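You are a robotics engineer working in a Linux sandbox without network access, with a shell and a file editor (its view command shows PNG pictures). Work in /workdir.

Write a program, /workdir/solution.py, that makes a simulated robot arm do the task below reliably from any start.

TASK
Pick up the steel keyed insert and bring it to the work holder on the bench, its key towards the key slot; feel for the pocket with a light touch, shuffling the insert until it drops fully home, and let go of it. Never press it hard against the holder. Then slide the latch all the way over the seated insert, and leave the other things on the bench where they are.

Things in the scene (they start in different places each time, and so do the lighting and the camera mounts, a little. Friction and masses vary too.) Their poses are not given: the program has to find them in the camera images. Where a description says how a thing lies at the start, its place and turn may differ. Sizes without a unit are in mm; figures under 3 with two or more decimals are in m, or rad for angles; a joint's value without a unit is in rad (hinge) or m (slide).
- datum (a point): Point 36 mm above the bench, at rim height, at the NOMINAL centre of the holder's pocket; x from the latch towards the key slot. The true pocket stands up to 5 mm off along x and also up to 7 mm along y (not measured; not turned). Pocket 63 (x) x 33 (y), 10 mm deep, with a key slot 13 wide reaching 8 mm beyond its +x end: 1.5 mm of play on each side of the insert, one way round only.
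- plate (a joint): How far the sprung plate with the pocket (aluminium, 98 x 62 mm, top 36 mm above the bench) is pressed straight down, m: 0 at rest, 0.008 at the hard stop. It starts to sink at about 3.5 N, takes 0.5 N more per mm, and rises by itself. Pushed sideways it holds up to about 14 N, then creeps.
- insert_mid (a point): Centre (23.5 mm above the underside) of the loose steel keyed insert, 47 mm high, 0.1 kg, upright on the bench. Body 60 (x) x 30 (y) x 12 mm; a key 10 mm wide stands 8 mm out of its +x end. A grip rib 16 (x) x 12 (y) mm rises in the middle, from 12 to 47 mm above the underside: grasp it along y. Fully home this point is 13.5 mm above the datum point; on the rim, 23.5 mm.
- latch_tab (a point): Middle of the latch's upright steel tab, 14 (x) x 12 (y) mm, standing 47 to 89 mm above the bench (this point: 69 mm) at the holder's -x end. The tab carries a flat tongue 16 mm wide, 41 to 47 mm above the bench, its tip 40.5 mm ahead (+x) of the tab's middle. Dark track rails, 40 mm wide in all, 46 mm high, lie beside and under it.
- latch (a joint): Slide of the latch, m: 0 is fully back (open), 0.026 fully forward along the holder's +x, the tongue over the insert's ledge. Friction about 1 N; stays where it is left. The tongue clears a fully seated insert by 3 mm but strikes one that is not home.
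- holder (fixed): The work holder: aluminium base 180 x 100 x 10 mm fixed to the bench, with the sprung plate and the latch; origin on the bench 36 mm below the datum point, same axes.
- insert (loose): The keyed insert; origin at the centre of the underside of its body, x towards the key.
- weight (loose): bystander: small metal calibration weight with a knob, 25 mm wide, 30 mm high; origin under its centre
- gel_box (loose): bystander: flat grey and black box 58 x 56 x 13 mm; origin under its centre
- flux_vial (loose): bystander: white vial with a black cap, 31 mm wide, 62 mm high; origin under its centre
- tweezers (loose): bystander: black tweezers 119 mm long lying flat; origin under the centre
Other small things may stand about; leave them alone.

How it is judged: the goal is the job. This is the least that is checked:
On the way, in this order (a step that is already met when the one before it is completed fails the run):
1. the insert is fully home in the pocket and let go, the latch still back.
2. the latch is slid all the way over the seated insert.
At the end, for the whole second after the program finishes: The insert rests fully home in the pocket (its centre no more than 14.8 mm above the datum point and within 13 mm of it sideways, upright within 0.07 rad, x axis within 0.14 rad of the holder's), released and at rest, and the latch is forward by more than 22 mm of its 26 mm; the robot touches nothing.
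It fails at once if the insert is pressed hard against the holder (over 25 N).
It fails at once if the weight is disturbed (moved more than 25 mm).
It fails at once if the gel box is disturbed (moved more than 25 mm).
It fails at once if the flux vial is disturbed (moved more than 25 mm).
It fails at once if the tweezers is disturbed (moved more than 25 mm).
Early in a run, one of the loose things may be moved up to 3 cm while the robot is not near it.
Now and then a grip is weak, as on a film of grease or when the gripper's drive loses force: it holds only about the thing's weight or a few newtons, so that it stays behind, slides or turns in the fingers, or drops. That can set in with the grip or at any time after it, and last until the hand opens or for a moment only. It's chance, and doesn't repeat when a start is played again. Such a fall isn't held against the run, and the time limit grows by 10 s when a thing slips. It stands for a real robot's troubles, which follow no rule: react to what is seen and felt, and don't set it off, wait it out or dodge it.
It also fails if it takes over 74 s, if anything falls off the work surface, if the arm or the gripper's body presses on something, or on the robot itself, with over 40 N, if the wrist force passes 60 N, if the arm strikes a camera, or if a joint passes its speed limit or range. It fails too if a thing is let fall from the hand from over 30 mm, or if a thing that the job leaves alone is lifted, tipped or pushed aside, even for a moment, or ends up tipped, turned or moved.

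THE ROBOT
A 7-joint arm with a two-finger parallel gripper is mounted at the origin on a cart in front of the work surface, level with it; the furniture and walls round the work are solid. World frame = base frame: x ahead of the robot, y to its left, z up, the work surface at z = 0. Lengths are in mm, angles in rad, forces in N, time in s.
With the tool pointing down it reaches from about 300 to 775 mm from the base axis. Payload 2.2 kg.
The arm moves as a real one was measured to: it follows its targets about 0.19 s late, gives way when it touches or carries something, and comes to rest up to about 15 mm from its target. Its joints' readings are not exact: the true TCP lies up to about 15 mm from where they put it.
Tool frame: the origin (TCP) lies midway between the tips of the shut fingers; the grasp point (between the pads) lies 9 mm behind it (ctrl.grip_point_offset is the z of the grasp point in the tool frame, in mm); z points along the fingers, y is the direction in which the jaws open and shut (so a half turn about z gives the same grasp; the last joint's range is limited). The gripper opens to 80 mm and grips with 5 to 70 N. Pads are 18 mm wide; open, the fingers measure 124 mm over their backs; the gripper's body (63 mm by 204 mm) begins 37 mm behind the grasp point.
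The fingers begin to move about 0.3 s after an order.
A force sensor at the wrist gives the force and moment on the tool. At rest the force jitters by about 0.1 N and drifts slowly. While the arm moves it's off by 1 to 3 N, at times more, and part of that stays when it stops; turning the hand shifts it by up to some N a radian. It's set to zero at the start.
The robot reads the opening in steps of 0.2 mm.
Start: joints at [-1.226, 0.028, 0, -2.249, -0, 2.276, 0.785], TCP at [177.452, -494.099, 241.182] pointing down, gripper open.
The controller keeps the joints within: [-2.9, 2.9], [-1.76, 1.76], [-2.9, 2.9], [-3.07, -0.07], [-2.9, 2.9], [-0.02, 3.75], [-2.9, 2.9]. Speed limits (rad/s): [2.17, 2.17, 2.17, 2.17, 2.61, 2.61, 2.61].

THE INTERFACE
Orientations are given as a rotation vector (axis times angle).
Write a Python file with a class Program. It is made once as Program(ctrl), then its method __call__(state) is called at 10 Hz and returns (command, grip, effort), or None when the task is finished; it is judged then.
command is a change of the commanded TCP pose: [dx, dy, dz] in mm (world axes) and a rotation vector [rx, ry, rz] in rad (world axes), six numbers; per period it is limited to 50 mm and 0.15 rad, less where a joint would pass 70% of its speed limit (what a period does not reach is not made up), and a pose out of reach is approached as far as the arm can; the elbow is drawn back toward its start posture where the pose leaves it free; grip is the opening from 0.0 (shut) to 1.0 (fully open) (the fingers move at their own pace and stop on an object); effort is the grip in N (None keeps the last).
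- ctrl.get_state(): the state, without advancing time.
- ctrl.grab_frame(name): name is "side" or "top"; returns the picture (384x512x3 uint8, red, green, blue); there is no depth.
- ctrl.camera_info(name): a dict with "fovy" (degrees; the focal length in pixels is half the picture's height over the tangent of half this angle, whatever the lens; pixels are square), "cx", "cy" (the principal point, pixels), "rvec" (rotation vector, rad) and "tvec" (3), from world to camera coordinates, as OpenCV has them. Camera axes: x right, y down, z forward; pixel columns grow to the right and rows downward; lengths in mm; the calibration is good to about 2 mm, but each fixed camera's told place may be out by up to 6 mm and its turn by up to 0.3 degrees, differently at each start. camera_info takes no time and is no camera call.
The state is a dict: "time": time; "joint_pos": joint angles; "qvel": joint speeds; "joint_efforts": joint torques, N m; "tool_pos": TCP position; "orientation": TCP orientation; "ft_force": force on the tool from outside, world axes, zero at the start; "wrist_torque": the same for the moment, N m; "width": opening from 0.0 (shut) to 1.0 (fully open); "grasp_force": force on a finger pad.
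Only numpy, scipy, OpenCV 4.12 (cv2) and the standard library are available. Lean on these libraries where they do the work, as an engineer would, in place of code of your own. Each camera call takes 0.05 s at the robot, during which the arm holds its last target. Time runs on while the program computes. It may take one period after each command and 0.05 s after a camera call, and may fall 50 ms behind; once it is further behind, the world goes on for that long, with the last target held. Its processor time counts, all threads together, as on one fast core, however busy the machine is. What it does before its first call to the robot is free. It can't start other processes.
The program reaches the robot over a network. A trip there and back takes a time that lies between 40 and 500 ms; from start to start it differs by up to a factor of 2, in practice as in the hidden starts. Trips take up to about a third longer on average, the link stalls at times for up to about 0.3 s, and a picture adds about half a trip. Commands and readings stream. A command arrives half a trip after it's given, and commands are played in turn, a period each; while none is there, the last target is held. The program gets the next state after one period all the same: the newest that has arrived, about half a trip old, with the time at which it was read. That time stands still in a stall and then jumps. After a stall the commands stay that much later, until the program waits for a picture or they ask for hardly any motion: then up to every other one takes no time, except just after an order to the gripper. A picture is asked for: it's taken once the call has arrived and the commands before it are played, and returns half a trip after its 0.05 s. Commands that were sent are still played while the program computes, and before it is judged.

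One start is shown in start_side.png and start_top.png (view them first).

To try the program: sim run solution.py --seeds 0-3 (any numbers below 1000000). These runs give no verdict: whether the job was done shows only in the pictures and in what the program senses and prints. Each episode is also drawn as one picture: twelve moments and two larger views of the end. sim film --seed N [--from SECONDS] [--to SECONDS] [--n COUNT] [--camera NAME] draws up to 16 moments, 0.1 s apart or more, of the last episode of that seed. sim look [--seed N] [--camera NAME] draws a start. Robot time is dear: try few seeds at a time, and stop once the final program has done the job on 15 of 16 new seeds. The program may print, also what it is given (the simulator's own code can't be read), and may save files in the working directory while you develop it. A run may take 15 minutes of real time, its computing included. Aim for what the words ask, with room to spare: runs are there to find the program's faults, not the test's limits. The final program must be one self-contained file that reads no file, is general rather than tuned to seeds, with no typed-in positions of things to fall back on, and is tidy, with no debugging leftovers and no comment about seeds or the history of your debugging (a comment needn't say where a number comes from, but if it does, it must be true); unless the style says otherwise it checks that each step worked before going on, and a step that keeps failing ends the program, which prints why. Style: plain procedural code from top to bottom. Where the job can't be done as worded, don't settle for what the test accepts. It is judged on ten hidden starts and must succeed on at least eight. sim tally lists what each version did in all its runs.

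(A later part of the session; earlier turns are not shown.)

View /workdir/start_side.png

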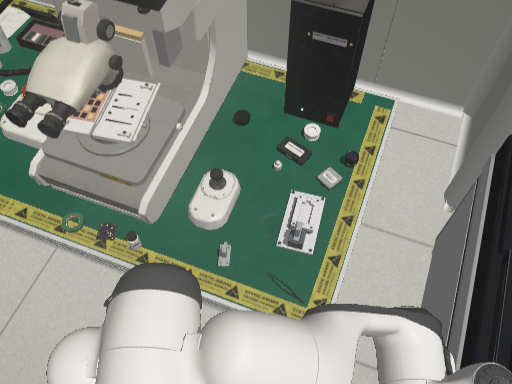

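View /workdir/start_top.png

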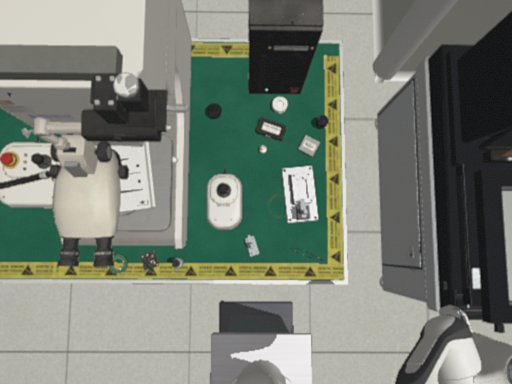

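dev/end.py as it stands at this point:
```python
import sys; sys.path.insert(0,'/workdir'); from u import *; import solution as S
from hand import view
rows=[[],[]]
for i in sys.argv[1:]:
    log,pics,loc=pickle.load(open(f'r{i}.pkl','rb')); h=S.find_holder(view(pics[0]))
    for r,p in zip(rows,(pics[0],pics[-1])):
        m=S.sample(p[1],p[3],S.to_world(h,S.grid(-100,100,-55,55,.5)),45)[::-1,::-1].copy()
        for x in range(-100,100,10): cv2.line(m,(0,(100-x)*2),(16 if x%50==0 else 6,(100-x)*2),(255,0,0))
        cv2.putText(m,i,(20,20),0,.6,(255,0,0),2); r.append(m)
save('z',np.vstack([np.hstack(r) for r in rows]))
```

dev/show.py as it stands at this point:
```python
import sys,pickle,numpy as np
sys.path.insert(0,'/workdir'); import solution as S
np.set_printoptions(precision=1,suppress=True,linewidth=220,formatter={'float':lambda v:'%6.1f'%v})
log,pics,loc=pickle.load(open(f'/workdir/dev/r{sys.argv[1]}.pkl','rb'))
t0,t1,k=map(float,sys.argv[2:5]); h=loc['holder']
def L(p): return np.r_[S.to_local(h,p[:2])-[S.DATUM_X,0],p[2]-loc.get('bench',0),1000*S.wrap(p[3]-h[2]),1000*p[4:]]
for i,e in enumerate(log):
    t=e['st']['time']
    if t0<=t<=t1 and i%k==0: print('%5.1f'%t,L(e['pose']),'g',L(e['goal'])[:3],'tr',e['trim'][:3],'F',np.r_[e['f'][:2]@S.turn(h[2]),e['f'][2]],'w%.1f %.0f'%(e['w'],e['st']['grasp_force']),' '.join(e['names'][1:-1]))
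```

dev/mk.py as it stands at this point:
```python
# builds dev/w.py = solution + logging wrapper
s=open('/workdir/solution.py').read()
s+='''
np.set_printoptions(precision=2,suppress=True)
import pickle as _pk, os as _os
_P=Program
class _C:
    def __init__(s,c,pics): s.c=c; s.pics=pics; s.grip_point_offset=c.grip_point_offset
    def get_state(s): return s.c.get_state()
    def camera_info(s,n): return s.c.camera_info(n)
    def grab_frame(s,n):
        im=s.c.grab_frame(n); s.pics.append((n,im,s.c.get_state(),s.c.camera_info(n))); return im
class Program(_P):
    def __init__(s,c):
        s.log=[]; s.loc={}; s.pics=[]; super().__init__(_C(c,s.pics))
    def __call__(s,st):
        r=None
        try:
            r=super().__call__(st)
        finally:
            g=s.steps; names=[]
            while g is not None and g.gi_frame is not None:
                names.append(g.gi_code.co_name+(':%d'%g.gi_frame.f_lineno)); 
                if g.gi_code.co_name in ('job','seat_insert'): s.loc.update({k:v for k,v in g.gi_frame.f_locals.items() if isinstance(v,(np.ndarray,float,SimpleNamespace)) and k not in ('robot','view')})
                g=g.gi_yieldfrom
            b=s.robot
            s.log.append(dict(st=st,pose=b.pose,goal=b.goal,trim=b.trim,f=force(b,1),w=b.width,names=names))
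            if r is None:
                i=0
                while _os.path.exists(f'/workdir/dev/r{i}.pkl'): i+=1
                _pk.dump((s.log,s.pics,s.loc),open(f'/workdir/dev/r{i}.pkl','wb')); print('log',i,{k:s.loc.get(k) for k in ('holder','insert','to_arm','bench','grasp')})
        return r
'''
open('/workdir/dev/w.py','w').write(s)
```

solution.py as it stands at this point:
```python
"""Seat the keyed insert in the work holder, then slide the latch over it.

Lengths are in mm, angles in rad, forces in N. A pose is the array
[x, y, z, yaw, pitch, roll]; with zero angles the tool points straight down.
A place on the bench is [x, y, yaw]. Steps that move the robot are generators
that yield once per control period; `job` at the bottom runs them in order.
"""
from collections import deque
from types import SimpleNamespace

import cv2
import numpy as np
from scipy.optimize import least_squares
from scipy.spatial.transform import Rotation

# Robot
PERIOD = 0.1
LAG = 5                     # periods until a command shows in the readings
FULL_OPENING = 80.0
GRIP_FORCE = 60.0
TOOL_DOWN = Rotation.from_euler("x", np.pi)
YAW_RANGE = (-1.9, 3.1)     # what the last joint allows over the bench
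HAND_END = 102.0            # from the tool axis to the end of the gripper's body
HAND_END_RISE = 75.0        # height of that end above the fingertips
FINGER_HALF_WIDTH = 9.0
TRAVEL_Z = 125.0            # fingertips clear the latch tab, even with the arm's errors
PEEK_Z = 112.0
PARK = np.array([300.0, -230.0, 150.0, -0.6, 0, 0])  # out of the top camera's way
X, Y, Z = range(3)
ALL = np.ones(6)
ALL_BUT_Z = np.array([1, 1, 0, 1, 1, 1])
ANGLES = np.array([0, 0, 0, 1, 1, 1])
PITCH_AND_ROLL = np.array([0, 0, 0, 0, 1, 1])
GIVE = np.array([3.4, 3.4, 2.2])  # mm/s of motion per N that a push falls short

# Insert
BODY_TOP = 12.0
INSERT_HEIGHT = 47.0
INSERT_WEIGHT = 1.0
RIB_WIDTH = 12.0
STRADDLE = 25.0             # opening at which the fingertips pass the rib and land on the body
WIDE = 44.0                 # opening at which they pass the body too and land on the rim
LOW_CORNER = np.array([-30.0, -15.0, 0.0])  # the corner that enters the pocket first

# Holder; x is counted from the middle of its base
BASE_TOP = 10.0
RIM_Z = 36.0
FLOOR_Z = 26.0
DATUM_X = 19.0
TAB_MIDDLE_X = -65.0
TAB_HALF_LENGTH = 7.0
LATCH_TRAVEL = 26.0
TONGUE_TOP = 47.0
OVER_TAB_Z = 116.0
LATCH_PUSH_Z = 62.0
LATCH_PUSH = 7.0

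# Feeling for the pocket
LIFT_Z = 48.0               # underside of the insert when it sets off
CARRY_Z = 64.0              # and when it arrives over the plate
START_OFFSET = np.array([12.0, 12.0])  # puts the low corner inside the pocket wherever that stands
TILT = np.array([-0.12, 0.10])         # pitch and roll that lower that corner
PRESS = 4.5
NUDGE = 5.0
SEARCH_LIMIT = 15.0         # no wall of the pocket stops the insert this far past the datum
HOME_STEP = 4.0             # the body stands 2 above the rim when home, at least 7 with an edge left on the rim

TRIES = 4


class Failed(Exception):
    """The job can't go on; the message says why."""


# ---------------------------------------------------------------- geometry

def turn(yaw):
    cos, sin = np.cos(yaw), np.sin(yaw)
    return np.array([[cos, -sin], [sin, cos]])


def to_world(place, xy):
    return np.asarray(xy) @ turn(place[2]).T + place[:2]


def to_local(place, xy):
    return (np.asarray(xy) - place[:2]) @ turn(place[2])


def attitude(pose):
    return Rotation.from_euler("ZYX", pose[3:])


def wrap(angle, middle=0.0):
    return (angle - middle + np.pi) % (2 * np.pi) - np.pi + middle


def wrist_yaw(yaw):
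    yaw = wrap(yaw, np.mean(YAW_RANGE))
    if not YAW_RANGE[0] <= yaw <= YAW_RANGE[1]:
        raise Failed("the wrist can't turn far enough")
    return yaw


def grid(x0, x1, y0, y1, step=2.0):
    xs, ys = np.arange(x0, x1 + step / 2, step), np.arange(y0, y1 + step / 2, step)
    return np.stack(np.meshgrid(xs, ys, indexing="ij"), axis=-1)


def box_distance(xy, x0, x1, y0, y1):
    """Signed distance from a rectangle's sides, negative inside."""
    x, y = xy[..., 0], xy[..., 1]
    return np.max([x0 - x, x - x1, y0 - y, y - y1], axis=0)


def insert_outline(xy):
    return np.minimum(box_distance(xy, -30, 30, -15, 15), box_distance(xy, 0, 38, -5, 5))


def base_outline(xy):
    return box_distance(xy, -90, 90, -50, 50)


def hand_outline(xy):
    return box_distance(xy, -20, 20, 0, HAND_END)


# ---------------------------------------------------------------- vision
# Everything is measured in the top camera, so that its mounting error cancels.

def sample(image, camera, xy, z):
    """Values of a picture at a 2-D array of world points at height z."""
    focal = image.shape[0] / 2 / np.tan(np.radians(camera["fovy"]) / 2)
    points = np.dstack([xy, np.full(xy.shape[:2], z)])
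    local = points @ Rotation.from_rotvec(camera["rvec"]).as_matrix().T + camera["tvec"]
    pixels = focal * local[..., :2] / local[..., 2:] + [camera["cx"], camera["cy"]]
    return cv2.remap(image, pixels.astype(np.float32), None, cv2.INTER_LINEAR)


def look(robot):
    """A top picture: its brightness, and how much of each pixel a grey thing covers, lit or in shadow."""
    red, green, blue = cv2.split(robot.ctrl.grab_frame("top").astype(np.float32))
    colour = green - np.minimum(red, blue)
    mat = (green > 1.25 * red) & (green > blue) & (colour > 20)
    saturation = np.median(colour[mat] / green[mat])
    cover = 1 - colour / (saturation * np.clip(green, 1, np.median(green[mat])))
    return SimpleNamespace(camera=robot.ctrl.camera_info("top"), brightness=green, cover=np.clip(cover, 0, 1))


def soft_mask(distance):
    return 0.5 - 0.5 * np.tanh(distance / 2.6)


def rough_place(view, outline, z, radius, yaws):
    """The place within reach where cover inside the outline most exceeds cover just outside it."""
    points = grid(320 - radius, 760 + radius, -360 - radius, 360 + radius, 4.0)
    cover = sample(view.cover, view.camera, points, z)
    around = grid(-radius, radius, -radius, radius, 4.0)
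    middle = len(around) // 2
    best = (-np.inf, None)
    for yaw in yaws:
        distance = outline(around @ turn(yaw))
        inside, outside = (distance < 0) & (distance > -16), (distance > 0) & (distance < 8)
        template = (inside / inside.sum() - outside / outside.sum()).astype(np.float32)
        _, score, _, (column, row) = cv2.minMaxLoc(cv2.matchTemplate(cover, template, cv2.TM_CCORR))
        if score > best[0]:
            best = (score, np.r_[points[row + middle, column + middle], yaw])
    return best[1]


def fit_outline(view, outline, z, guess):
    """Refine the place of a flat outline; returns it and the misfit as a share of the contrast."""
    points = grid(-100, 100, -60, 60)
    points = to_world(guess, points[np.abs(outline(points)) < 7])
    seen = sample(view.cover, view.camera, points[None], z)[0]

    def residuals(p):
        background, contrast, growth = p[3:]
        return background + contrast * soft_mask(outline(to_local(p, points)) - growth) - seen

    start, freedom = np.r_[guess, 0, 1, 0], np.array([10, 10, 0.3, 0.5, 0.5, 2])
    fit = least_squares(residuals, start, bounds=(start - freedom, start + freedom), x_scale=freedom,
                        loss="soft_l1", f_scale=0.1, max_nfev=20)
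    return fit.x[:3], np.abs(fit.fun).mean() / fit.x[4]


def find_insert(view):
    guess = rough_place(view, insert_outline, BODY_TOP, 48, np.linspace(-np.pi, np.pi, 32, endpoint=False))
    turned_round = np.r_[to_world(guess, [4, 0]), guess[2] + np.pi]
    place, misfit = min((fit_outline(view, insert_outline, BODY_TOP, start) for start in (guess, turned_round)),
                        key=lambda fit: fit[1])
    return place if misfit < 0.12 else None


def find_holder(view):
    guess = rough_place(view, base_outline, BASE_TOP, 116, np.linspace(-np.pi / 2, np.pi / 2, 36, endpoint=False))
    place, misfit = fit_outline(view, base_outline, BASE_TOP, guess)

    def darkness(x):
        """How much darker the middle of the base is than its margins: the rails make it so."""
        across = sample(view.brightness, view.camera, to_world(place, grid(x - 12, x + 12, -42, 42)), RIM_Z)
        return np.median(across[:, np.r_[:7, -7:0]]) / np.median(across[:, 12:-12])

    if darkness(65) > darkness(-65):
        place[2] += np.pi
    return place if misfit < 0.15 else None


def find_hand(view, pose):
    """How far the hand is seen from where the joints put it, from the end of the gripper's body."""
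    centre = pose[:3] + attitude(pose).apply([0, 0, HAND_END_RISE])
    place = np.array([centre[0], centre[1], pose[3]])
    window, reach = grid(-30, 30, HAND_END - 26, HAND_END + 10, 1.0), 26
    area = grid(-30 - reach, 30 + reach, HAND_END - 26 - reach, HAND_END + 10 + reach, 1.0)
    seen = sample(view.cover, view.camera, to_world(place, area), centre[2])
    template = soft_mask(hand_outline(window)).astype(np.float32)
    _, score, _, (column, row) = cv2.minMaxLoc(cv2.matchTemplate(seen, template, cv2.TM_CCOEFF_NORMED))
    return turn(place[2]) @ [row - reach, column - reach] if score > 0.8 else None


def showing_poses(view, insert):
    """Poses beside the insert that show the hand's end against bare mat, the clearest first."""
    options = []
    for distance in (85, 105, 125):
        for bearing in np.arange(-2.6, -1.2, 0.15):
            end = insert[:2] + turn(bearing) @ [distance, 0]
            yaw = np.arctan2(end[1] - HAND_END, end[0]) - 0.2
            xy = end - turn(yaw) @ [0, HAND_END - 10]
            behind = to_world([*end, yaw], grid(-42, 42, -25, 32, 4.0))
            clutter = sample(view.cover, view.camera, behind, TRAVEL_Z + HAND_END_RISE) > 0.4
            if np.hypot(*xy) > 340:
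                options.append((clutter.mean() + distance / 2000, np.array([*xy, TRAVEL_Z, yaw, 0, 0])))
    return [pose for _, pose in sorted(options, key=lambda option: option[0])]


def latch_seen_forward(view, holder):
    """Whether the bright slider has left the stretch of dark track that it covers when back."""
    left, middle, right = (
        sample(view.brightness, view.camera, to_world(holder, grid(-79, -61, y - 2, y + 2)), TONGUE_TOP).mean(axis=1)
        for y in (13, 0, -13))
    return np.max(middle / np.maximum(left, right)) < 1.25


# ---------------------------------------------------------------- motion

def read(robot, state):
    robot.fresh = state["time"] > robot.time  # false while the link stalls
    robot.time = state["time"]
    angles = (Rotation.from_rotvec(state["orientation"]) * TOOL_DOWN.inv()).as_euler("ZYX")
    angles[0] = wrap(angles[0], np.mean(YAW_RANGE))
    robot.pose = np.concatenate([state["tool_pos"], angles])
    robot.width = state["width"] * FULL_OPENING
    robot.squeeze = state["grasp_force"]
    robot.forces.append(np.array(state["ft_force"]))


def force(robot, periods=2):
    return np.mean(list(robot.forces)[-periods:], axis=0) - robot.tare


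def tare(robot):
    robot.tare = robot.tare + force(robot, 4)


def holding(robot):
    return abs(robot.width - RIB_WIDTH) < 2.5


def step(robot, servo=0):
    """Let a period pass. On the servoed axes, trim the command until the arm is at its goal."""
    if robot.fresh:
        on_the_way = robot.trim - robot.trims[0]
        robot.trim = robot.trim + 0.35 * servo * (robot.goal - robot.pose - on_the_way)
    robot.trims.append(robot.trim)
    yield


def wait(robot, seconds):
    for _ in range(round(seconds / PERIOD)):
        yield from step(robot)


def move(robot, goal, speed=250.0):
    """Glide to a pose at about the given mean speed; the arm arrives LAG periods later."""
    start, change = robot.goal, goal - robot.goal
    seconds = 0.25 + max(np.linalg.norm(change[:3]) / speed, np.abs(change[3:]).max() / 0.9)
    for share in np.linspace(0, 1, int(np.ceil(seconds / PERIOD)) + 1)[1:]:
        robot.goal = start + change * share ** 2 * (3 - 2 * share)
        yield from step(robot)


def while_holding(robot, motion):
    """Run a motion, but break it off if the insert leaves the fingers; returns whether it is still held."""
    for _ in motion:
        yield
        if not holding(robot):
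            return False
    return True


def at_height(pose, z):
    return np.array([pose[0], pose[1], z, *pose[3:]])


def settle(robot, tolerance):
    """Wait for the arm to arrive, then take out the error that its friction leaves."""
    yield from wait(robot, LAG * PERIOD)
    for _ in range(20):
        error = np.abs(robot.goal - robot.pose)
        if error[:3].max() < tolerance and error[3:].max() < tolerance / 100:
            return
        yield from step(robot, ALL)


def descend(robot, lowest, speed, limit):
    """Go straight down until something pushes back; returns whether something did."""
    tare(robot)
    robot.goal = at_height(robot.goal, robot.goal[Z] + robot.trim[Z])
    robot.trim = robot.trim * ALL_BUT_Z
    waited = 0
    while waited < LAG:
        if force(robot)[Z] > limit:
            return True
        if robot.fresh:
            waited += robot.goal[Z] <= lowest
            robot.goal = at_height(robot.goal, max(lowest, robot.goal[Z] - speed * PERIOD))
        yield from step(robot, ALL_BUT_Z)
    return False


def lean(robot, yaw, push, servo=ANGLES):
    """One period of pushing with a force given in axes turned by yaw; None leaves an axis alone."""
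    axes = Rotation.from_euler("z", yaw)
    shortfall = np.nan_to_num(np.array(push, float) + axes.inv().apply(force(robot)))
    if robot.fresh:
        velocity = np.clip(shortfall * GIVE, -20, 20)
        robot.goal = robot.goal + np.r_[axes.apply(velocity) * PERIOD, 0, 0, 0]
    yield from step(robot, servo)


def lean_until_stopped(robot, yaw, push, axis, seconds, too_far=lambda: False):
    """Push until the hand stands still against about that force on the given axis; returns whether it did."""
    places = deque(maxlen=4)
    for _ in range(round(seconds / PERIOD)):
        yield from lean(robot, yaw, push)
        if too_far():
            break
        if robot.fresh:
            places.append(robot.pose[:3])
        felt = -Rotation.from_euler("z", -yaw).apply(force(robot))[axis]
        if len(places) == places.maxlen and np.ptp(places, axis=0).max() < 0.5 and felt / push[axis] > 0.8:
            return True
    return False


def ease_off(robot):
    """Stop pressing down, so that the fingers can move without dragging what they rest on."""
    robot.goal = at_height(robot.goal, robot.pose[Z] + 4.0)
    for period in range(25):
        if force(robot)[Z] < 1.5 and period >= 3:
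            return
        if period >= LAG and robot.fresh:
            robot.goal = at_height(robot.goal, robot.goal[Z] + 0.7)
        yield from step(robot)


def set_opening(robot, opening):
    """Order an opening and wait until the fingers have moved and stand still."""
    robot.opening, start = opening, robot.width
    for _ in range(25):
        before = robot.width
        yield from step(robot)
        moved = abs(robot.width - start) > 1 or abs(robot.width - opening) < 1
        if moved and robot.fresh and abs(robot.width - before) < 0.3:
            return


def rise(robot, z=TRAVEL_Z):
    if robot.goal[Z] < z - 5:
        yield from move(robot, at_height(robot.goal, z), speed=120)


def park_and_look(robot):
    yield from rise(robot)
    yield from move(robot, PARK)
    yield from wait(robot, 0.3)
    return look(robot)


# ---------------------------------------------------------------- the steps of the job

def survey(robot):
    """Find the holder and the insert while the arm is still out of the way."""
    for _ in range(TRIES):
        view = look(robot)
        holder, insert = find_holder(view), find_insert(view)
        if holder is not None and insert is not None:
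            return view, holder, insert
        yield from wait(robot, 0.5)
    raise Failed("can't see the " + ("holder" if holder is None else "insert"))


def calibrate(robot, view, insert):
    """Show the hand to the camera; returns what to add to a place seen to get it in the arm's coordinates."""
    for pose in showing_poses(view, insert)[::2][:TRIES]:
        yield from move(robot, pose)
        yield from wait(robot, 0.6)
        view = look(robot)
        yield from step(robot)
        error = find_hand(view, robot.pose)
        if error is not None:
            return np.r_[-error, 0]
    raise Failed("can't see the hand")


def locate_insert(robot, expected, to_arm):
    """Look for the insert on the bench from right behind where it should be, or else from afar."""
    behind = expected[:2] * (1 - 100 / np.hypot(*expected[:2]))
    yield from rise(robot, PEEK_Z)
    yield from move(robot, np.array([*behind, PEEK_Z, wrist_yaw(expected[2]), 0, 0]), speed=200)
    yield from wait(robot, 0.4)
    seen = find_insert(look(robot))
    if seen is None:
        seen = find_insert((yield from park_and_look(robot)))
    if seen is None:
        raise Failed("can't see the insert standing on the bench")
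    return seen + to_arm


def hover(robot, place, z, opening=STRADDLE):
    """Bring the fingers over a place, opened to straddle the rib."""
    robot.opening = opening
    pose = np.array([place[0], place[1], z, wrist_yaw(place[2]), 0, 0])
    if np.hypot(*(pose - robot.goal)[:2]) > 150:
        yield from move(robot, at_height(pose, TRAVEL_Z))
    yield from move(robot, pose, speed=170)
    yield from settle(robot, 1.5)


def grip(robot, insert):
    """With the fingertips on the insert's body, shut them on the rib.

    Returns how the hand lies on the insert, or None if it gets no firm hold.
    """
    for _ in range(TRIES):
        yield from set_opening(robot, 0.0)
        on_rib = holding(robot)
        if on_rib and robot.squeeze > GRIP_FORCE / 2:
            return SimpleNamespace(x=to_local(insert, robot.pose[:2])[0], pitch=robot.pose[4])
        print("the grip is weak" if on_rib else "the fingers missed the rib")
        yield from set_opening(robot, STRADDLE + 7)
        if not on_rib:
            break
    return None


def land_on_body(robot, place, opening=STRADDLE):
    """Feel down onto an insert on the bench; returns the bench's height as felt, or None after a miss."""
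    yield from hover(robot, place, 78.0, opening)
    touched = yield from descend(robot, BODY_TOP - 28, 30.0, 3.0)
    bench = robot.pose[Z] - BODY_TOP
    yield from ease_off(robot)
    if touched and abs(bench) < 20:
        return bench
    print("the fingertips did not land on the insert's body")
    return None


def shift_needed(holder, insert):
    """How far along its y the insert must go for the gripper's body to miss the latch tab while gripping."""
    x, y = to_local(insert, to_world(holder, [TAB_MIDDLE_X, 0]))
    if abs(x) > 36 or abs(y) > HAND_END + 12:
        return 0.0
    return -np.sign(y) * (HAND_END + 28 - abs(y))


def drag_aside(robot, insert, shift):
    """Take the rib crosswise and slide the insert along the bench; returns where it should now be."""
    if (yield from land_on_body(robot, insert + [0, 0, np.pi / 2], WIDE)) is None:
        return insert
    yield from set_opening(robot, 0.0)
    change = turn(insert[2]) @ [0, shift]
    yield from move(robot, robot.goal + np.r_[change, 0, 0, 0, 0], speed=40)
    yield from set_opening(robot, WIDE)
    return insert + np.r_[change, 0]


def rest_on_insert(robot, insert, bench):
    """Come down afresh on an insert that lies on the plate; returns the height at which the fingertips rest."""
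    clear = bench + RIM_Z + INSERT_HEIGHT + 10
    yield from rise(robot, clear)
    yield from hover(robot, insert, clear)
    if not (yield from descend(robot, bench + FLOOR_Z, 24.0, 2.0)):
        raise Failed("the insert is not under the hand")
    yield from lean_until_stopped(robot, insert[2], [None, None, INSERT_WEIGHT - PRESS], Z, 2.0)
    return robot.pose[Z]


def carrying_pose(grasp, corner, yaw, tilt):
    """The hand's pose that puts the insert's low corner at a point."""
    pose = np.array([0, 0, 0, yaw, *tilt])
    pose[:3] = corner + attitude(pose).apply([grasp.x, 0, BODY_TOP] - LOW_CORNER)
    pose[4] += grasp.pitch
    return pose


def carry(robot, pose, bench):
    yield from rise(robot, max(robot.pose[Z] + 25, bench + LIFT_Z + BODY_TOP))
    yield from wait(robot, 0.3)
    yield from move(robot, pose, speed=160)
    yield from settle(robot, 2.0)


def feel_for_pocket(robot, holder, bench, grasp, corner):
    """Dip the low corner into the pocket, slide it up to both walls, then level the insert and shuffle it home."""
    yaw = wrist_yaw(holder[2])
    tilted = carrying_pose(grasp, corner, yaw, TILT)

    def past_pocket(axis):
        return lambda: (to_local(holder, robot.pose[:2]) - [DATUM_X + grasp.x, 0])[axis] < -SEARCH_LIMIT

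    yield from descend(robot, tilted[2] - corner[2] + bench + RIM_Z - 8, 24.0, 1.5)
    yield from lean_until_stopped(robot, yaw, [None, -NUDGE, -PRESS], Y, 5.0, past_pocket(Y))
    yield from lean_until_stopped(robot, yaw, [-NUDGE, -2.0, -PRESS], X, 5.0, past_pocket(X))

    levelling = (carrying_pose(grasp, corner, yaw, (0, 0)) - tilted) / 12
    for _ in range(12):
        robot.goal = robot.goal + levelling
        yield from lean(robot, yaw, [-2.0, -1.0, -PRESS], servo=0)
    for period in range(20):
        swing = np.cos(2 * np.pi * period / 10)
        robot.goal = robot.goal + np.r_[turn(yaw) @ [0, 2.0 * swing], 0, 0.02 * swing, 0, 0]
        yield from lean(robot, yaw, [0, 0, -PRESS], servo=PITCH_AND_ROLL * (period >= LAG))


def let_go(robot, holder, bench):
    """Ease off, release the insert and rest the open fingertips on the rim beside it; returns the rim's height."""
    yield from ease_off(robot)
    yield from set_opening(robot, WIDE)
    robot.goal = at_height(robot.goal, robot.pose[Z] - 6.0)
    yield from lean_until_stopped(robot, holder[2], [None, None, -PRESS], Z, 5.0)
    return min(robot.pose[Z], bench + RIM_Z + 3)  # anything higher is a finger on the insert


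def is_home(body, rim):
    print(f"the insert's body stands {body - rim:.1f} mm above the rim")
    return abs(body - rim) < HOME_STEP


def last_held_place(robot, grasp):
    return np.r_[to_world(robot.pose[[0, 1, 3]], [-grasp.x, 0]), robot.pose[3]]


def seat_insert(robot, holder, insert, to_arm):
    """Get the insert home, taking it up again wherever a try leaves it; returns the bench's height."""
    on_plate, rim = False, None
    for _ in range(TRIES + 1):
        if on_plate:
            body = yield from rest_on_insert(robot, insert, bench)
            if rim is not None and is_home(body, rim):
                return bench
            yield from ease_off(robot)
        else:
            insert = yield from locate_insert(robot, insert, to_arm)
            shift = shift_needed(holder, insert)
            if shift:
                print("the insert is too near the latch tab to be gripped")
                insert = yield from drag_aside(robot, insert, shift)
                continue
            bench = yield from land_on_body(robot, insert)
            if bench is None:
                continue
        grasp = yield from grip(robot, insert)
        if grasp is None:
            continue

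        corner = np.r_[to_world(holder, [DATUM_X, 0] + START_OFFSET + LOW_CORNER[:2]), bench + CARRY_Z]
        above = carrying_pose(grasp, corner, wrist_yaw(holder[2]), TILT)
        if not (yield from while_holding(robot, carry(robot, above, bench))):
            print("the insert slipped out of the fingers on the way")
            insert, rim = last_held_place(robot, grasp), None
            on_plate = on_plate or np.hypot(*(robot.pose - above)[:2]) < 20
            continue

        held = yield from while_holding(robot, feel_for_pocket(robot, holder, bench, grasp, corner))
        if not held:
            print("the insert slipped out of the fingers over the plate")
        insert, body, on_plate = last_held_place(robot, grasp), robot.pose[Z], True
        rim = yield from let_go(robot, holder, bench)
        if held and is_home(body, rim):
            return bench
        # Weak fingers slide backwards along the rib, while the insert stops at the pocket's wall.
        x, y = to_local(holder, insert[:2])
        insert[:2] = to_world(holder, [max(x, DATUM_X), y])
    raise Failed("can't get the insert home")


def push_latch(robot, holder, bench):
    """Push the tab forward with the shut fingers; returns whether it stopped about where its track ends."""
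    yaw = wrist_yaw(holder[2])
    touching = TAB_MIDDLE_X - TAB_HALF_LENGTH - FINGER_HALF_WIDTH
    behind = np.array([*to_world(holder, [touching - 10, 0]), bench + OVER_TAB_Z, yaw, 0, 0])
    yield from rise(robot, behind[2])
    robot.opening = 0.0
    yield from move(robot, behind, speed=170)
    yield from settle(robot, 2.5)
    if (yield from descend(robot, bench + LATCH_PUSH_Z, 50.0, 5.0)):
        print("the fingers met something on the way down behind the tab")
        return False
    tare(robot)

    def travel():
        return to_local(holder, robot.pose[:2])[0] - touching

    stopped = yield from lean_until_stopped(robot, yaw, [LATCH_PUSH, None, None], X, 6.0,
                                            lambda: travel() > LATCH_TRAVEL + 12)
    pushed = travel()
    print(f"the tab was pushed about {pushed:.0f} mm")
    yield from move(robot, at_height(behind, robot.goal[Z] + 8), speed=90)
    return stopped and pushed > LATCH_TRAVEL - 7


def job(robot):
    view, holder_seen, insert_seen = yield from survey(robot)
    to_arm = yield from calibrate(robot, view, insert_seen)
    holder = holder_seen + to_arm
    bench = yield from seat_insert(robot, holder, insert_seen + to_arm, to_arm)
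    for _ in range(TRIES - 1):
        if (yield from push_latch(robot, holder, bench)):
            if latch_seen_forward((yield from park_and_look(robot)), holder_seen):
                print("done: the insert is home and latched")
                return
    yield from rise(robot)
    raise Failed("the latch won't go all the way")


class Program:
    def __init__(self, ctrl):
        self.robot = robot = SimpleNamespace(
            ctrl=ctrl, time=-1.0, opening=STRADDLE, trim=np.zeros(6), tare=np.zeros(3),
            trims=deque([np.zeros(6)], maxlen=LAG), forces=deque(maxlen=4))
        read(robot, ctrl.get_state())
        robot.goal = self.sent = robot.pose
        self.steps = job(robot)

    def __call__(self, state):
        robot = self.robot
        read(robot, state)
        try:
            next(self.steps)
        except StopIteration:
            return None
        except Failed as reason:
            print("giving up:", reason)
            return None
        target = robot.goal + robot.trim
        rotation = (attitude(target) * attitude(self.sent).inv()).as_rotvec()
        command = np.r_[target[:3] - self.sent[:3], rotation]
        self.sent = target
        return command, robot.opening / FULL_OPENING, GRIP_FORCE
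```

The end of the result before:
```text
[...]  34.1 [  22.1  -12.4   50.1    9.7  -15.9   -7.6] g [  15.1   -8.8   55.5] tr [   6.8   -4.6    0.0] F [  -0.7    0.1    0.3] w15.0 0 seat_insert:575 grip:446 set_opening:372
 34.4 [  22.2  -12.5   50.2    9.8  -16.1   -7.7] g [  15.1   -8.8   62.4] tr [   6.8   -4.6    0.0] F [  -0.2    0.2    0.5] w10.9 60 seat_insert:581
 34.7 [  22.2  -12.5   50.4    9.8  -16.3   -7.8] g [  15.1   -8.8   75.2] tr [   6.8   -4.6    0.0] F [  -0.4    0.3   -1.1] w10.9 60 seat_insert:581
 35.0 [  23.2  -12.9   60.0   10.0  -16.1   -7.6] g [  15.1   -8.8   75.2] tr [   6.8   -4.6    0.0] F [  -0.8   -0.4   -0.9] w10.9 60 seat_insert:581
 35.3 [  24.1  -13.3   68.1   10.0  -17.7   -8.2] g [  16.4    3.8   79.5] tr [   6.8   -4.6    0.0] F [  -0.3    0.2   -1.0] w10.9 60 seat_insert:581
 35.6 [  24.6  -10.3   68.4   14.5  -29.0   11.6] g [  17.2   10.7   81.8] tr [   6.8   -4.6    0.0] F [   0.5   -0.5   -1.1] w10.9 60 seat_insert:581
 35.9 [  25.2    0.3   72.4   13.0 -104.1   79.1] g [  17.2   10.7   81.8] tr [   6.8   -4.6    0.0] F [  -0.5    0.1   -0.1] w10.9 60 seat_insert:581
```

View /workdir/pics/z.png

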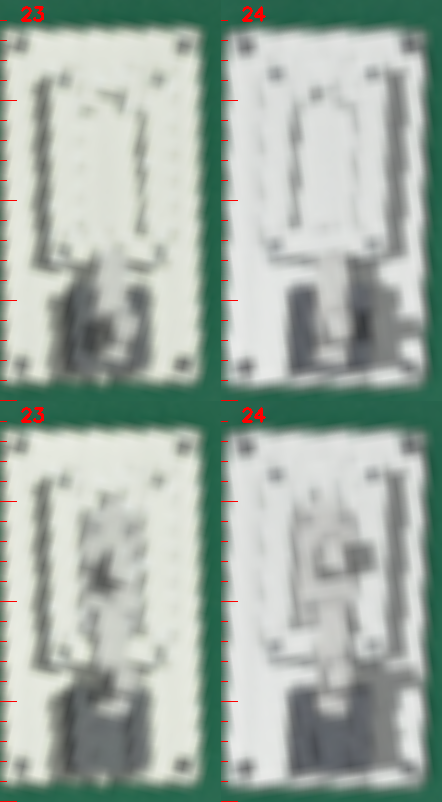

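```bash
cd /workdir; python3 - <<'E'
s=open('solution.py').read()
def rep(a,b):
    global s
    assert s.count(a)==1,a
    s=s.replace(a,b)
def between(a,b,new):
    global s
    s=s[:s.index(a)]+new+s[s.index(b):]
between('def ease_off','def set_opening','''def ease_off(robot):
    """Stop pressing down; returns the height at which the hand then rests, with the sprung plate back up."""
    robot.goal = at_height(robot.goal, robot.pose[Z] + 4.0)
    for period in range(25):
        if period >= LAG and robot.fresh:
            if force(robot)[Z] < 1.5:
                break
            robot.goal = at_height(robot.goal, robot.goal[Z] + 0.9)
        yield from step(robot)
    return robot.pose[Z]


''')
between('def rest_on_insert','def carrying_pose','''def rest_on_insert(robot, insert, bench):
    """Bring the fingertips down on the body of an insert that lies on the plate; returns its height."""
    clear = max(robot.goal[Z], bench + RIM_Z + BODY_TOP + 18)
    yield from rise(robot, clear)
    yield from hover(robot, insert, clear)
    if not (yield from descend(robot, bench + FLOOR_Z - 6, TOUCH_SPEED, 2.0)):
        raise Failed("the insert is not under the hand")
    return (yield from ease_off(robot))


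''')
between('def let_go','def is_home','''def feel_rim(robot, bench):
    """Let go of the insert and touch the rim on both sides of it; returns the rim's height."""
    strain = (robot.goal - robot.pose) * [1, 1, 0, 0, 0, 0]
    robot.goal, robot.trim = robot.goal - strain, robot.trim + strain
    yield from set_opening(robot, WIDE)
    yield from descend(robot, bench + FLOOR_Z - 6, TOUCH_SPEED, 2.0)
    return min((yield from ease_off(robot)), bench + RIM_Z + 4)  # anything higher is a finger on the insert


''')
rep('''        insert, body, on_plate = last_held_place(robot, grasp), robot.pose[Z], True
        rim = yield from let_go(robot, holder, bench)
''','''        body = yield from ease_off(robot)
        insert, on_plate = last_held_place(robot, grasp), True
        rim = yield from feel_rim(robot, bench)
''')
rep('''                return bench
            yield from ease_off(robot)
''','''                return bench
''')
rep("RIM_Z - 8, 24.0, 1.5)","RIM_Z - 8, TOUCH_SPEED, 1.5)")
rep("PRESS = 4.5\n","TOUCH_SPEED = 22.0          # mm/s\nPRESS = 4.5\n")
rep("INSERT_WEIGHT = 1.0\n","")
rep("INSERT_HEIGHT = 47.0\n","")
rep("HOME_STEP = 4.0 ","HOME_STEP = 5.0 ")
rep("    return abs(body - rim) < HOME_STEP","    return 0 <= body - rim + 1 < HOME_STEP + 1")
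rep("    return 0 <= body - rim + 1 < HOME_STEP + 1","    return -2 < body - rim < HOME_STEP")
open('solution.py','w').write(s)
E
python3 dev/mk.py; python3 - <<'E'
s=open('/workdir/dev/w.py').read()
a="    yield from lean_until_stopped(robot, yaw, [-NUDGE, -2.0, -PRESS], X, 5.0, past_pocket(X))\n"
assert a in s
s=s.replace(a,"    robot.n=getattr(robot,'n',0)+1\n    if robot.n>1:\n    "+a).replace("[-2.0, -1.0, -PRESS]","[-2.0*(robot.n>1), -1.0, -PRESS]")
open('/workdir/dev/f_half.py','w').write(s)
E
(cat dev/w.py; echo "FAULT='plate'"; cat dev/fault.py) > dev/f_plate.py
sim run dev/f_half.py --seeds 2;sim run dev/f_plate.py --seeds 4; cd dev; python3 end.py 25 26; python3 show.py 25 20 52 4 | cut -c1-200
```

View /workdir/pics/z.png

```text
seed 2: ran (81.08 s, 0.1 s of it while the program computed)
  peaks (forces smoothed over 0.04 s; joint_speed as a share of its limit): {'wrist_N': 10.0, 'joint_speed': 0.28}
  printed:
    the insert slipped out of the fingers on the way
    the insert slipped out of the fingers on the way
    the insert's body stands 12.2 mm above the rim
    the insert's body stands 9.4 mm above the rim
    the insert's body stands 9.1 mm above the rim
    the insert's body stands 2.0 mm above the rim
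    the tab was pushed about 28 mm
    done: the insert is home and latched
    log 25 {'holder': array([ 536.26, -105.69,   -0.18]), 'insert': array([ 554.94, -109.15,   -0.19]), 'to_arm': array([-2.27, -2.2 ,  0.  ]), 'bench': np.float64(4.502941595273299), 'grasp': namespace(x=np.float64(1.043296617926592), pitch=np.float64(-0.003706043497647693))}
seed 2 drawn, picture: /workdir/pics/film_35_2.png
1 run
seed 4: ran (54.48 s, 0.06 s of it while the program computed)
  peaks (forces smoothed over 0.04 s; joint_speed as a share of its limit): {'wrist_N': 9.53, 'joint_speed': 0.32}
  printed:
    FAULT at 14.6 [26.87 15.77] 80.00237390277809
    the insert slipped out of the fingers on the way
    the insert's body stands 6.3 mm above the rim
    the insert's body stands 2.2 mm above the rim
    the tab was pushed about 29 mm
    done: the insert is home and latched
    log 26 {'holder': array([ 608.59, -178.46,   -0.19]), 'insert': array([ 625.98, -188.63,   -0.19]), 'to_arm': array([ 8.44, -3.28,  0.  ]), 'bench': np.float64(4.401652871273836), 'grasp': namespace(x=np.float64(3.7188510539464663), pitch=np.float64(-0.004895993421733635))}
seed 4 drawn, picture: /workdir/pics/film_36_4.png
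1 run
 20.2 [-131.9  162.9   30.1  398.0  -19.3   -1.3] g [-141.0  159.6   59.8] tr [   6.8    3.4    0.0] F [   0.3   -0.1   -1.5] w11.8 9 seat_insert:579
 20.6 [-129.2  163.8   55.3  398.4  -25.9   -2.5] g [-141.0  159.6   69.2] tr [   6.8    3.4    0.0] F [  -0.0   -0.0   -0.1] w0.5 0 seat_insert:564 locate_insert:419 rise:380 move:288
 21.0 [-130.6  163.3   59.5  398.4  -20.6   -2.5] g [-141.0  159.6  104.9] tr [   6.8    3.4    0.0] F [  -0.3    0.6   -0.5] w0.5 0 seat_insert:564 locate_insert:419 rise:380 move:288
 21.4 [-127.6  164.1   96.6  398.3  -23.1   -4.0] g [-168.0  149.9  107.5] tr [   6.8    3.4    0.0] F [  -0.0   -0.6   -0.0] w0.5 0 seat_insert:564 locate_insert:420 move:288
 21.8 [-153.2  154.8   99.7  398.3   -0.2   -3.2] g [-222.5  130.3  107.5] tr [   6.8    3.4    0.0] F [   1.4   -0.8   -0.9] w0.5 0 seat_insert:564 locate_insert:420 move:288
 22.2 [-209.0  134.8  101.1  397.8   14.6   -2.9] g [-226.2  129.0  107.5] tr [   6.8    3.4    0.0] F [  -0.2   -1.2   -0.8] w0.5 0 seat_insert:564 locate_insert:421 wait:279
 22.9 [-219.3  131.1  104.9  397.7    6.9   -3.6] g [-202.4  137.5   98.7] tr [   6.8    3.4    0.0] F [  -0.1   -0.5   -0.6] w0.5 0 seat_insert:570 land_on_body:459 hover:436 move:288
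 23.3 [-199.6  138.2  104.7  390.9  -12.1   -4.1] g [-146.2  157.7   77.8] tr [   6.8    3.4    0.0] F [  -0.5   -0.6   -0.6] w18.6 0 seat_insert:570 land_on_body:459 hover:436 move:288
 23.7 [-146.2  157.5   83.5  379.4   -9.4   -2.7] g [-134.7  161.8   73.5] tr [   6.8    3.4    0.0] F [   1.0   -0.1   -0.7] w25.0 0 seat_insert:570 land_on_body:459 hover:437 settle:306 wait:279
 24.1 [-133.5  162.1   73.6  377.1   -3.5   -2.2] g [-134.7  161.8   70.5] tr [   6.3    3.4    0.0] F [  -0.3   -0.1    0.2] w25.0 0 seat_insert:570 land_on_body:460 descend:326
 24.5 [-134.1  161.9   72.1  377.0   -0.8   -2.1] g [-134.7  161.8   58.5] tr [   5.8    3.3    0.0] F [  -0.1   -0.2    0.4] w25.0 0 seat_insert:570 land_on_body:460 descend:326
 24.9 [-135.8  161.4   60.3  377.1    1.6   -1.6] g [-134.7  161.8   46.5] tr [   6.5    3.4    0.0] F [  -0.3   -0.4    0.3] w25.0 0 seat_insert:570 land_on_body:460 descend:326
 25.3 [-135.3  161.7   48.6  377.1    1.2   -1.1] g [-134.7  161.8   37.5] tr [   6.8    3.4    0.0] F [  -0.1   -0.3   -0.5] w25.0 0 seat_insert:570 land_on_body:460 descend:326
 25.7 [-134.8  162.0   39.7  377.1    0.2   -0.8] g [-134.7  161.8   25.5] tr [   6.8    3.3    0.0] F [  -0.1   -0.3    0.6] w25.0 0 seat_insert:570 land_on_body:460 descend:326
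 26.1 [-134.9  162.1   27.6  377.1    0.6   -0.3] g [-134.7  161.8   13.5] tr [   7.0    3.1    0.0] F [  -0.6    0.0    0.0] w25.0 0 seat_insert:570 land_on_body:460 descend:326
 26.5 [-134.7  162.2   15.8  377.1    0.4    0.1] g [-134.7  161.8    1.5] tr [   6.9    2.9    0.0] F [  -0.1   -0.5   -0.1] w25.0 0 seat_insert:570 land_on_body:460 descend:326
 26.9 [-132.6  163.0   12.0  376.9   -8.6   -0.0] g [-134.7  161.8   16.0] tr [   6.5    2.7    0.0] F [  -2.3   -1.2    9.2] w25.0 5 seat_insert:570 land_on_body:462 ease_off:363
 27.3 [-131.5  163.3   12.4  376.8  -11.5   -0.1] g [-134.7  161.8   16.0] tr [   6.5    2.7    0.0] F [  -0.5   -0.6    0.0] w25.0 0 seat_insert:573 grip:446 set_opening:372
 27.7 [-131.5  163.3   12.4  376.8  -11.5   -0.1] g [-134.7  161.8   16.0] tr [   6.5    2.7    0.0] F [  -0.4   -0.5    0.1] w24.3 0 seat_insert:573 grip:446 set_opening:372
 28.1 [-131.4  163.3   12.4  376.8  -11.6   -0.2] g [-134.7  161.8   24.7] tr [   6.5    2.7    0.0] F [  -0.6   -0.6   -0.2] w11.5 60 seat_insert:579
 28.5 [-130.3  163.2   17.0  375.9  -10.9   -0.7] g [-134.7  161.8   57.6] tr [   6.5    2.7    0.0] F [  -1.6   -1.5   -2.1] w11.5 60 seat_insert:579
 28.9 [-124.7  164.1   47.1  374.6  -16.4   -2.3] g [-134.7  161.8   60.0] tr [   6.5    2.7    0.0] F [   0.2    0.1   -0.9] w11.5 60 seat_insert:579
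 29.3 [-124.9  164.0   53.5  374.6  -20.2   -2.6] g [-111.5  138.2   63.3] tr [   6.5    2.7    0.0] F [  -0.7   -0.4   -1.0] w11.5 60 seat_insert:579
 29.7 [-110.8  143.9   57.4  307.7  -33.5    5.8] g [ -60.5   86.3   70.7] tr [   6.5    2.7    0.0] F [  -1.3    0.4   -1.0] w11.5 60 seat_insert:579
 30.1 [ -60.6   87.0   72.8  174.0  -91.6   34.1] g [  -9.4   34.3   78.0] tr [   6.5    2.7    0.0] F [   0.8   -0.5   -1.9] w11.5 60 seat_insert:579
 30.5 [ -12.0   34.1   78.9   49.2 -132.7   60.3] g [  13.8   10.7   81.4] tr [   6.5    2.7    0.0] F [  -0.3   -1.2   -1.5] w11.5 60 seat_insert:579
 30.6 [   3.5   18.1   80.3   10.8 -144.9   68.9] g [  13.8   10.7   81.4] tr [   6.5    2.7    0.0] F [  -0.4   -1.3   -1.0] w11.5 60 seat_insert:579
 31.3 [  14.4   12.3   79.5   -7.7 -151.4   78.9] g [  13.8   10.7   81.4] tr [   5.9    1.9    1.4] F [  -0.0   -0.6   -1.1] w11.5 60 seat_insert:579
 31.7 [  14.0   12.4   79.8  -10.7 -141.9   89.2] g [  13.8   10.7   76.3] tr [   5.7    1.0    0.0] F [   0.1    0.1    0.5] w11.5 60 seat_insert:585
 32.1 [  13.6   10.6   78.8   -8.1 -133.2   97.6] g [  13.8   10.7   67.5] tr [   5.7    1.4    0.0] F [  -0.3    0.7    0.1] w11.5 60 seat_insert:585
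 32.5 [  12.0   10.9   69.7   -1.5 -121.1  103.4] g [  13.8   10.7   58.7] tr [   6.7    1.0    0.0] F [  -0.5    0.1    0.2] w11.5 60 seat_insert:585
 32.9 [  11.4   11.6   61.7    0.5 -110.8  108.0] g [  13.8   10.7   49.9] tr [   7.9    0.2    0.0] F [  -0.2    0.3    0.2] w11.5 60 seat_insert:585
 33.3 [  12.3   11.5   53.4   -1.0 -115.8  108.0] g [  13.8   10.7   45.4] tr [   8.7   -0.4    0.0] F [  -0.1   -0.1    0.3] w11.5 60 seat_insert:585
 33.7 [  15.5   10.8   51.5   -4.0 -132.8  106.0] g [  13.8    3.7   44.2] tr [   8.7   -0.4    0.0] F [  -0.6   -0.3    4.0] w11.5 60 seat_insert:585
 34.1 [  16.3    7.5   50.9   -5.8 -137.6  105.9] g [  13.8   -3.3   43.8] tr [   8.7   -0.4    0.0] F [   0.1    0.4    4.3] w11.5 60 seat_insert:585
 34.5 [  15.6    0.0   48.5   -3.5 -135.1  102.0] g [  13.8   -9.8   42.5] tr [   8.7   -0.4    0.0] F [  -0.4    0.1    3.1] w11.5 60 seat_insert:585
 34.9 [  16.0   -1.5   48.3   -0.1 -135.8  102.3] g [  13.8  -14.5   41.6] tr [   8.7   -0.4    0.0] F [  -1.5    2.8    3.6] w11.5 60 seat_insert:585
 35.3 [  16.0   -1.7   48.0    1.4 -135.8  105.1] g [  13.2  -13.0   40.0] tr [   8.7   -0.4    0.0] F [  -1.0    4.9    3.9] w11.5 60 seat_insert:585
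 35.7 [  16.0   -1.7   47.2   10.5 -135.1  101.5] g [  11.7   -6.8   37.8] tr [   8.7   -0.4    0.0] F [  -1.7    5.7    4.2] w11.5 60 seat_insert:585
 36.1 [  16.2   -1.0   45.8   16.4 -113.4   76.9] g [  10.5   -2.3   36.2] tr [   8.7   -0.4    0.0] F [  -1.6    2.7    5.2] w11.5 60 seat_insert:585
 36.5 [  16.6   -0.5   45.3   17.2  -78.6   41.3] g [   9.0    2.9   35.9] tr [   8.7   -0.4    0.0] F [  -0.8    0.2    5.6] w11.5 60 seat_insert:585
 36.9 [  16.9    0.5   45.0   29.0  -48.8   11.8] g [   8.4   -0.8   36.9] tr [   8.7   -0.4    0.0] F [  -0.1   -0.8    5.4] w11.5 60 seat_insert:585
 37.3 [  16.8    1.8   45.0   39.2  -46.2    6.4] g [   8.4   -1.3   37.8] tr [   8.7   -0.4    0.0] F [   0.6    0.9    5.5] w11.5 60 seat_insert:585
 37.6 [  16.3   -0.6   46.4    6.4  -22.9    5.4] g [   8.6    3.8   38.6] tr [   8.7   -0.4    0.0] F [   0.4    1.0    5.4] w11.5 60 seat_insert:585
 38.1 [  16.4    2.0   46.7   31.7  -10.2   -4.8] g [   8.8   -2.5   39.3] tr [   8.7   -0.4    0.0] F [   0.2   -0.2    5.0] w11.5 60 seat_insert:585
 38.5 [  16.5    1.6   46.9   18.7   -8.2   -5.9] g [   8.9   -0.4   50.9] tr [   8.7   -0.4    0.0] F [   0.1    0.6    4.7] w11.5 60 seat_insert:588 ease_off:363
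 38.9 [  17.3    0.3   48.0   11.7   -5.5   -6.7] g [   8.9   -0.4   51.8] tr [   8.7   -0.4    0.0] F [  -0.9    0.4    4.1] w11.5 60 seat_insert:588 ease_off:363
 39.3 [  18.5    0.3   49.7   11.7   -3.3   -6.7] g [   8.9   -0.4   55.4] tr [   8.7   -0.4    0.0] F [  -0.7    0.1    3.2] w11.5 60 seat_insert:588 ease_off:363
 39.7 [  18.5    0.3   50.3   11.7   -1.6   -6.6] g [  18.5    0.3   57.2] tr [  -0.8    0.7    0.0] F [   0.4   -0.2    1.2] w11.5 60 seat_insert:590 feel_rim:541 set_opening:372
 40.1 [  18.0    0.3   50.2   11.6    1.4   -6.5] g [  18.5    0.3   57.2] tr [  -0.8    0.7    0.0] F [  -0.3   -0.1    0.8] w19.8 0 seat_insert:590 feel_rim:541 set_opening:372
 40.5 [  17.8    0.3   50.2   11.6    2.1   -6.5] g [  18.5    0.3   57.2] tr [  -0.8    0.7    0.0] F [   0.1   -0.1    0.8] w44.0 0 seat_insert:590 feel_rim:541 set_opening:372
 40.9 [  17.8    0.3   50.2   11.6    2.1   -6.5] g [  18.5    0.3   48.4] tr [  -0.3    0.6    0.0] F [   0.0   -0.1   -0.0] w44.0 0 seat_insert:590 feel_rim:542 descend:326
 41.3 [  17.6    0.3   49.7   11.6    2.9   -6.5] g [  18.5    0.3   39.6] tr [   0.2    0.5    0.0] F [   0.3    0.1    0.4] w44.0 0 seat_insert:590 feel_rim:542 descend:326
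 41.7 [  15.1   -0.3   42.2   10.7   10.2   -6.6] g [  18.5    0.3   30.8] tr [   2.4    0.3    0.0] F [  -0.1    0.1    0.2] w44.0 0 seat_insert:590 feel_rim:542 descend:326
 42.1 [  15.8   -0.8   36.0    5.5    2.3   -7.0] g [  18.5    0.3   40.5] tr [   3.0    0.7    0.0] F [  -3.1    1.3    3.7] w44.0 2 seat_insert:590 feel_rim:543 ease_off:363
 42.5 [  17.4   -0.9   38.0    2.7   -4.1   -7.0] g [  18.5    0.3   41.4] tr [   3.0    0.7    0.0] F [  -0.3    0.3    1.1] w44.0 0 seat_insert:590 feel_rim:543 ease_off:363
 42.9 [  17.6   -1.0   38.1    2.4   -4.7   -7.0] g [  18.5    0.3   63.4] tr [   3.0    0.7    0.0] F [   0.3    0.2    0.3] w44.0 0 seat_insert:560 rest_on_insert:491 rise:380 move:288
 43.3 [  25.1   -1.1   54.7    2.4  -30.6   -6.9] g [  14.9    0.3   66.0] tr [   3.0    0.7    0.0] F [   0.3    0.7    0.5] w44.0 0 seat_insert:560 rest_on_insert:492 hover:436 move:288
 43.7 [  23.5   -0.6   59.7    2.5  -23.5   -5.8] g [  14.9    0.3   66.0] tr [   3.0    0.7    0.0] F [  -0.0    0.4    0.4] w30.1 0 seat_insert:560 rest_on_insert:492 hover:437 settle:306 wait:279
 44.1 [  23.0   -0.6   59.3    2.5  -22.3   -5.6] g [  14.9    0.3   66.0] tr [  -1.5    2.0    3.9] F [   0.0    0.4    0.5] w25.0 0 seat_insert:560 rest_on_insert:492 hover:437 settle:311
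 44.5 [  19.0    0.1   62.3    2.5   -7.8   -3.4] g [  14.9    0.3   66.0] tr [  -3.6    2.4    6.1] F [  -0.3    0.2    0.5] w25.0 0 seat_insert:560 rest_on_insert:492 hover:437 settle:311
 44.9 [  16.5    0.3   65.2    3.1   -4.7   -2.1] g [  14.9    0.3   66.0] tr [  -4.8    2.6    6.4] F [  -0.3    0.4    0.1] w25.0 0 seat_insert:560 rest_on_insert:492 hover:437 settle:311
 45.3 [  15.1    0.2   64.5    7.7   -0.8   -1.4] g [  14.9    0.3   63.6] tr [  -4.9    2.6    0.0] F [  -0.2   -0.2    0.2] w25.0 0 seat_insert:560 rest_on_insert:493 descend:326
 45.7 [  11.2    0.2   61.7   10.2    6.9   -0.9] g [  14.9    0.3   54.8] tr [  -2.8    2.3    0.0] F [   0.3   -0.5   -0.0] w25.0 0 seat_insert:560 rest_on_insert:493 descend:326
 46.1 [   8.3    0.2   56.2   11.6   16.9   -0.5] g [  14.9    0.3   46.0] tr [   0.8    1.6    0.0] F [   0.1   -0.2    0.1] w25.0 0 seat_insert:560 rest_on_insert:493 descend:326
 46.5 [   8.4    0.3   47.8   12.2   12.3   -0.6] g [  14.9    0.3   37.2] tr [   4.7    0.9    0.0] F [   0.4   -0.7    0.3] w25.0 0 seat_insert:560 rest_on_insert:493 descend:326
 46.9 [  11.3    0.2   44.3   12.3    5.4   -0.7] g [  14.9    0.3   49.1] tr [   5.3    0.8    0.0] F [  -1.4   -0.3    2.9] w25.0 2 seat_insert:560 rest_on_insert:495 ease_off:363
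 47.3 [  15.9    0.1   47.5   12.2   -3.7   -0.9] g [  14.9    0.3   49.1] tr [   5.3    0.8    0.0] F [  -0.7   -0.2    0.4] w25.0 0 seat_insert:573 grip:446 set_opening:372
 47.7 [  15.9   -0.1   47.5   11.9   -3.7   -0.9] g [  14.9    0.3   49.1] tr [   5.3    0.8    0.0] F [  -0.3    0.3    0.6] w16.6 1 seat_insert:573 grip:446 set_opening:372
 48.1 [  15.9    0.0   47.5   12.1   -3.7   -0.8] g [  14.9    0.3   64.3] tr [   5.3    0.8    0.0] F [  -0.8   -0.3    1.1] w11.5 60 seat_insert:579
 48.5 [  20.0    0.0   55.3   12.1  -16.0   -1.0] g [  14.9    0.3   72.5] tr [   5.3    0.8    0.0] F [   0.3    0.1   -0.8] w11.5 60 seat_insert:579
 48.9 [  22.0    0.1   65.0   12.4  -21.1   -0.7] g [  11.8    9.1   79.7] tr [   5.3    0.8    0.0] F [   0.0   -0.3   -1.1] w11.5 60 seat_insert:579
 49.3 [  21.4   10.6   69.8    6.6  -96.4   90.3] g [  11.2   10.7   81.1] tr [   5.3    0.8    0.0] F [  -0.3   -0.1   -0.5] w11.5 60 seat_insert:579
 49.7 [  17.6   10.2   73.2    5.9 -111.4  103.9] g [  11.2   10.7   81.1] tr [   1.7    1.9    4.6] F [   0.0    0.2   -0.9] w11.5 60 seat_insert:579
 50.1 [  14.9   10.7   76.8    4.3 -119.1  103.0] g [  11.2   10.7   81.1] tr [   0.1    2.0    6.5] F [  -0.0   -0.5   -1.4] w11.5 60 seat_insert:579
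 50.5 [  12.4   10.6   79.7    4.2 -121.1  101.8] g [  11.2   10.7   81.2] tr [  -0.7    2.2    0.0] F [   0.1    0.5    0.2] w11.5 60 seat_insert:585
 50.9 [   9.1   10.3   76.7    2.5 -123.3  100.2] g [  11.2   10.7   72.4] tr [   0.5    2.3    0.0] F [   0.2    0.3    0.0] w11.5 60 seat_insert:585
 51.3 [   7.7   10.0   71.7    1.2 -124.3   99.1] g [  11.2   10.7   63.6] tr [   2.7    2.3    0.0] F [  -0.2    0.6   -0.2] w11.5 60 seat_insert:585
 51.7 [   6.3   10.4   62.3   -0.1 -123.1   99.0] g [  11.2   10.7   54.8] tr [   5.6    2.0    0.0] F [  -0.3   -0.5    0.5] w11.5 60 seat_insert:585
```

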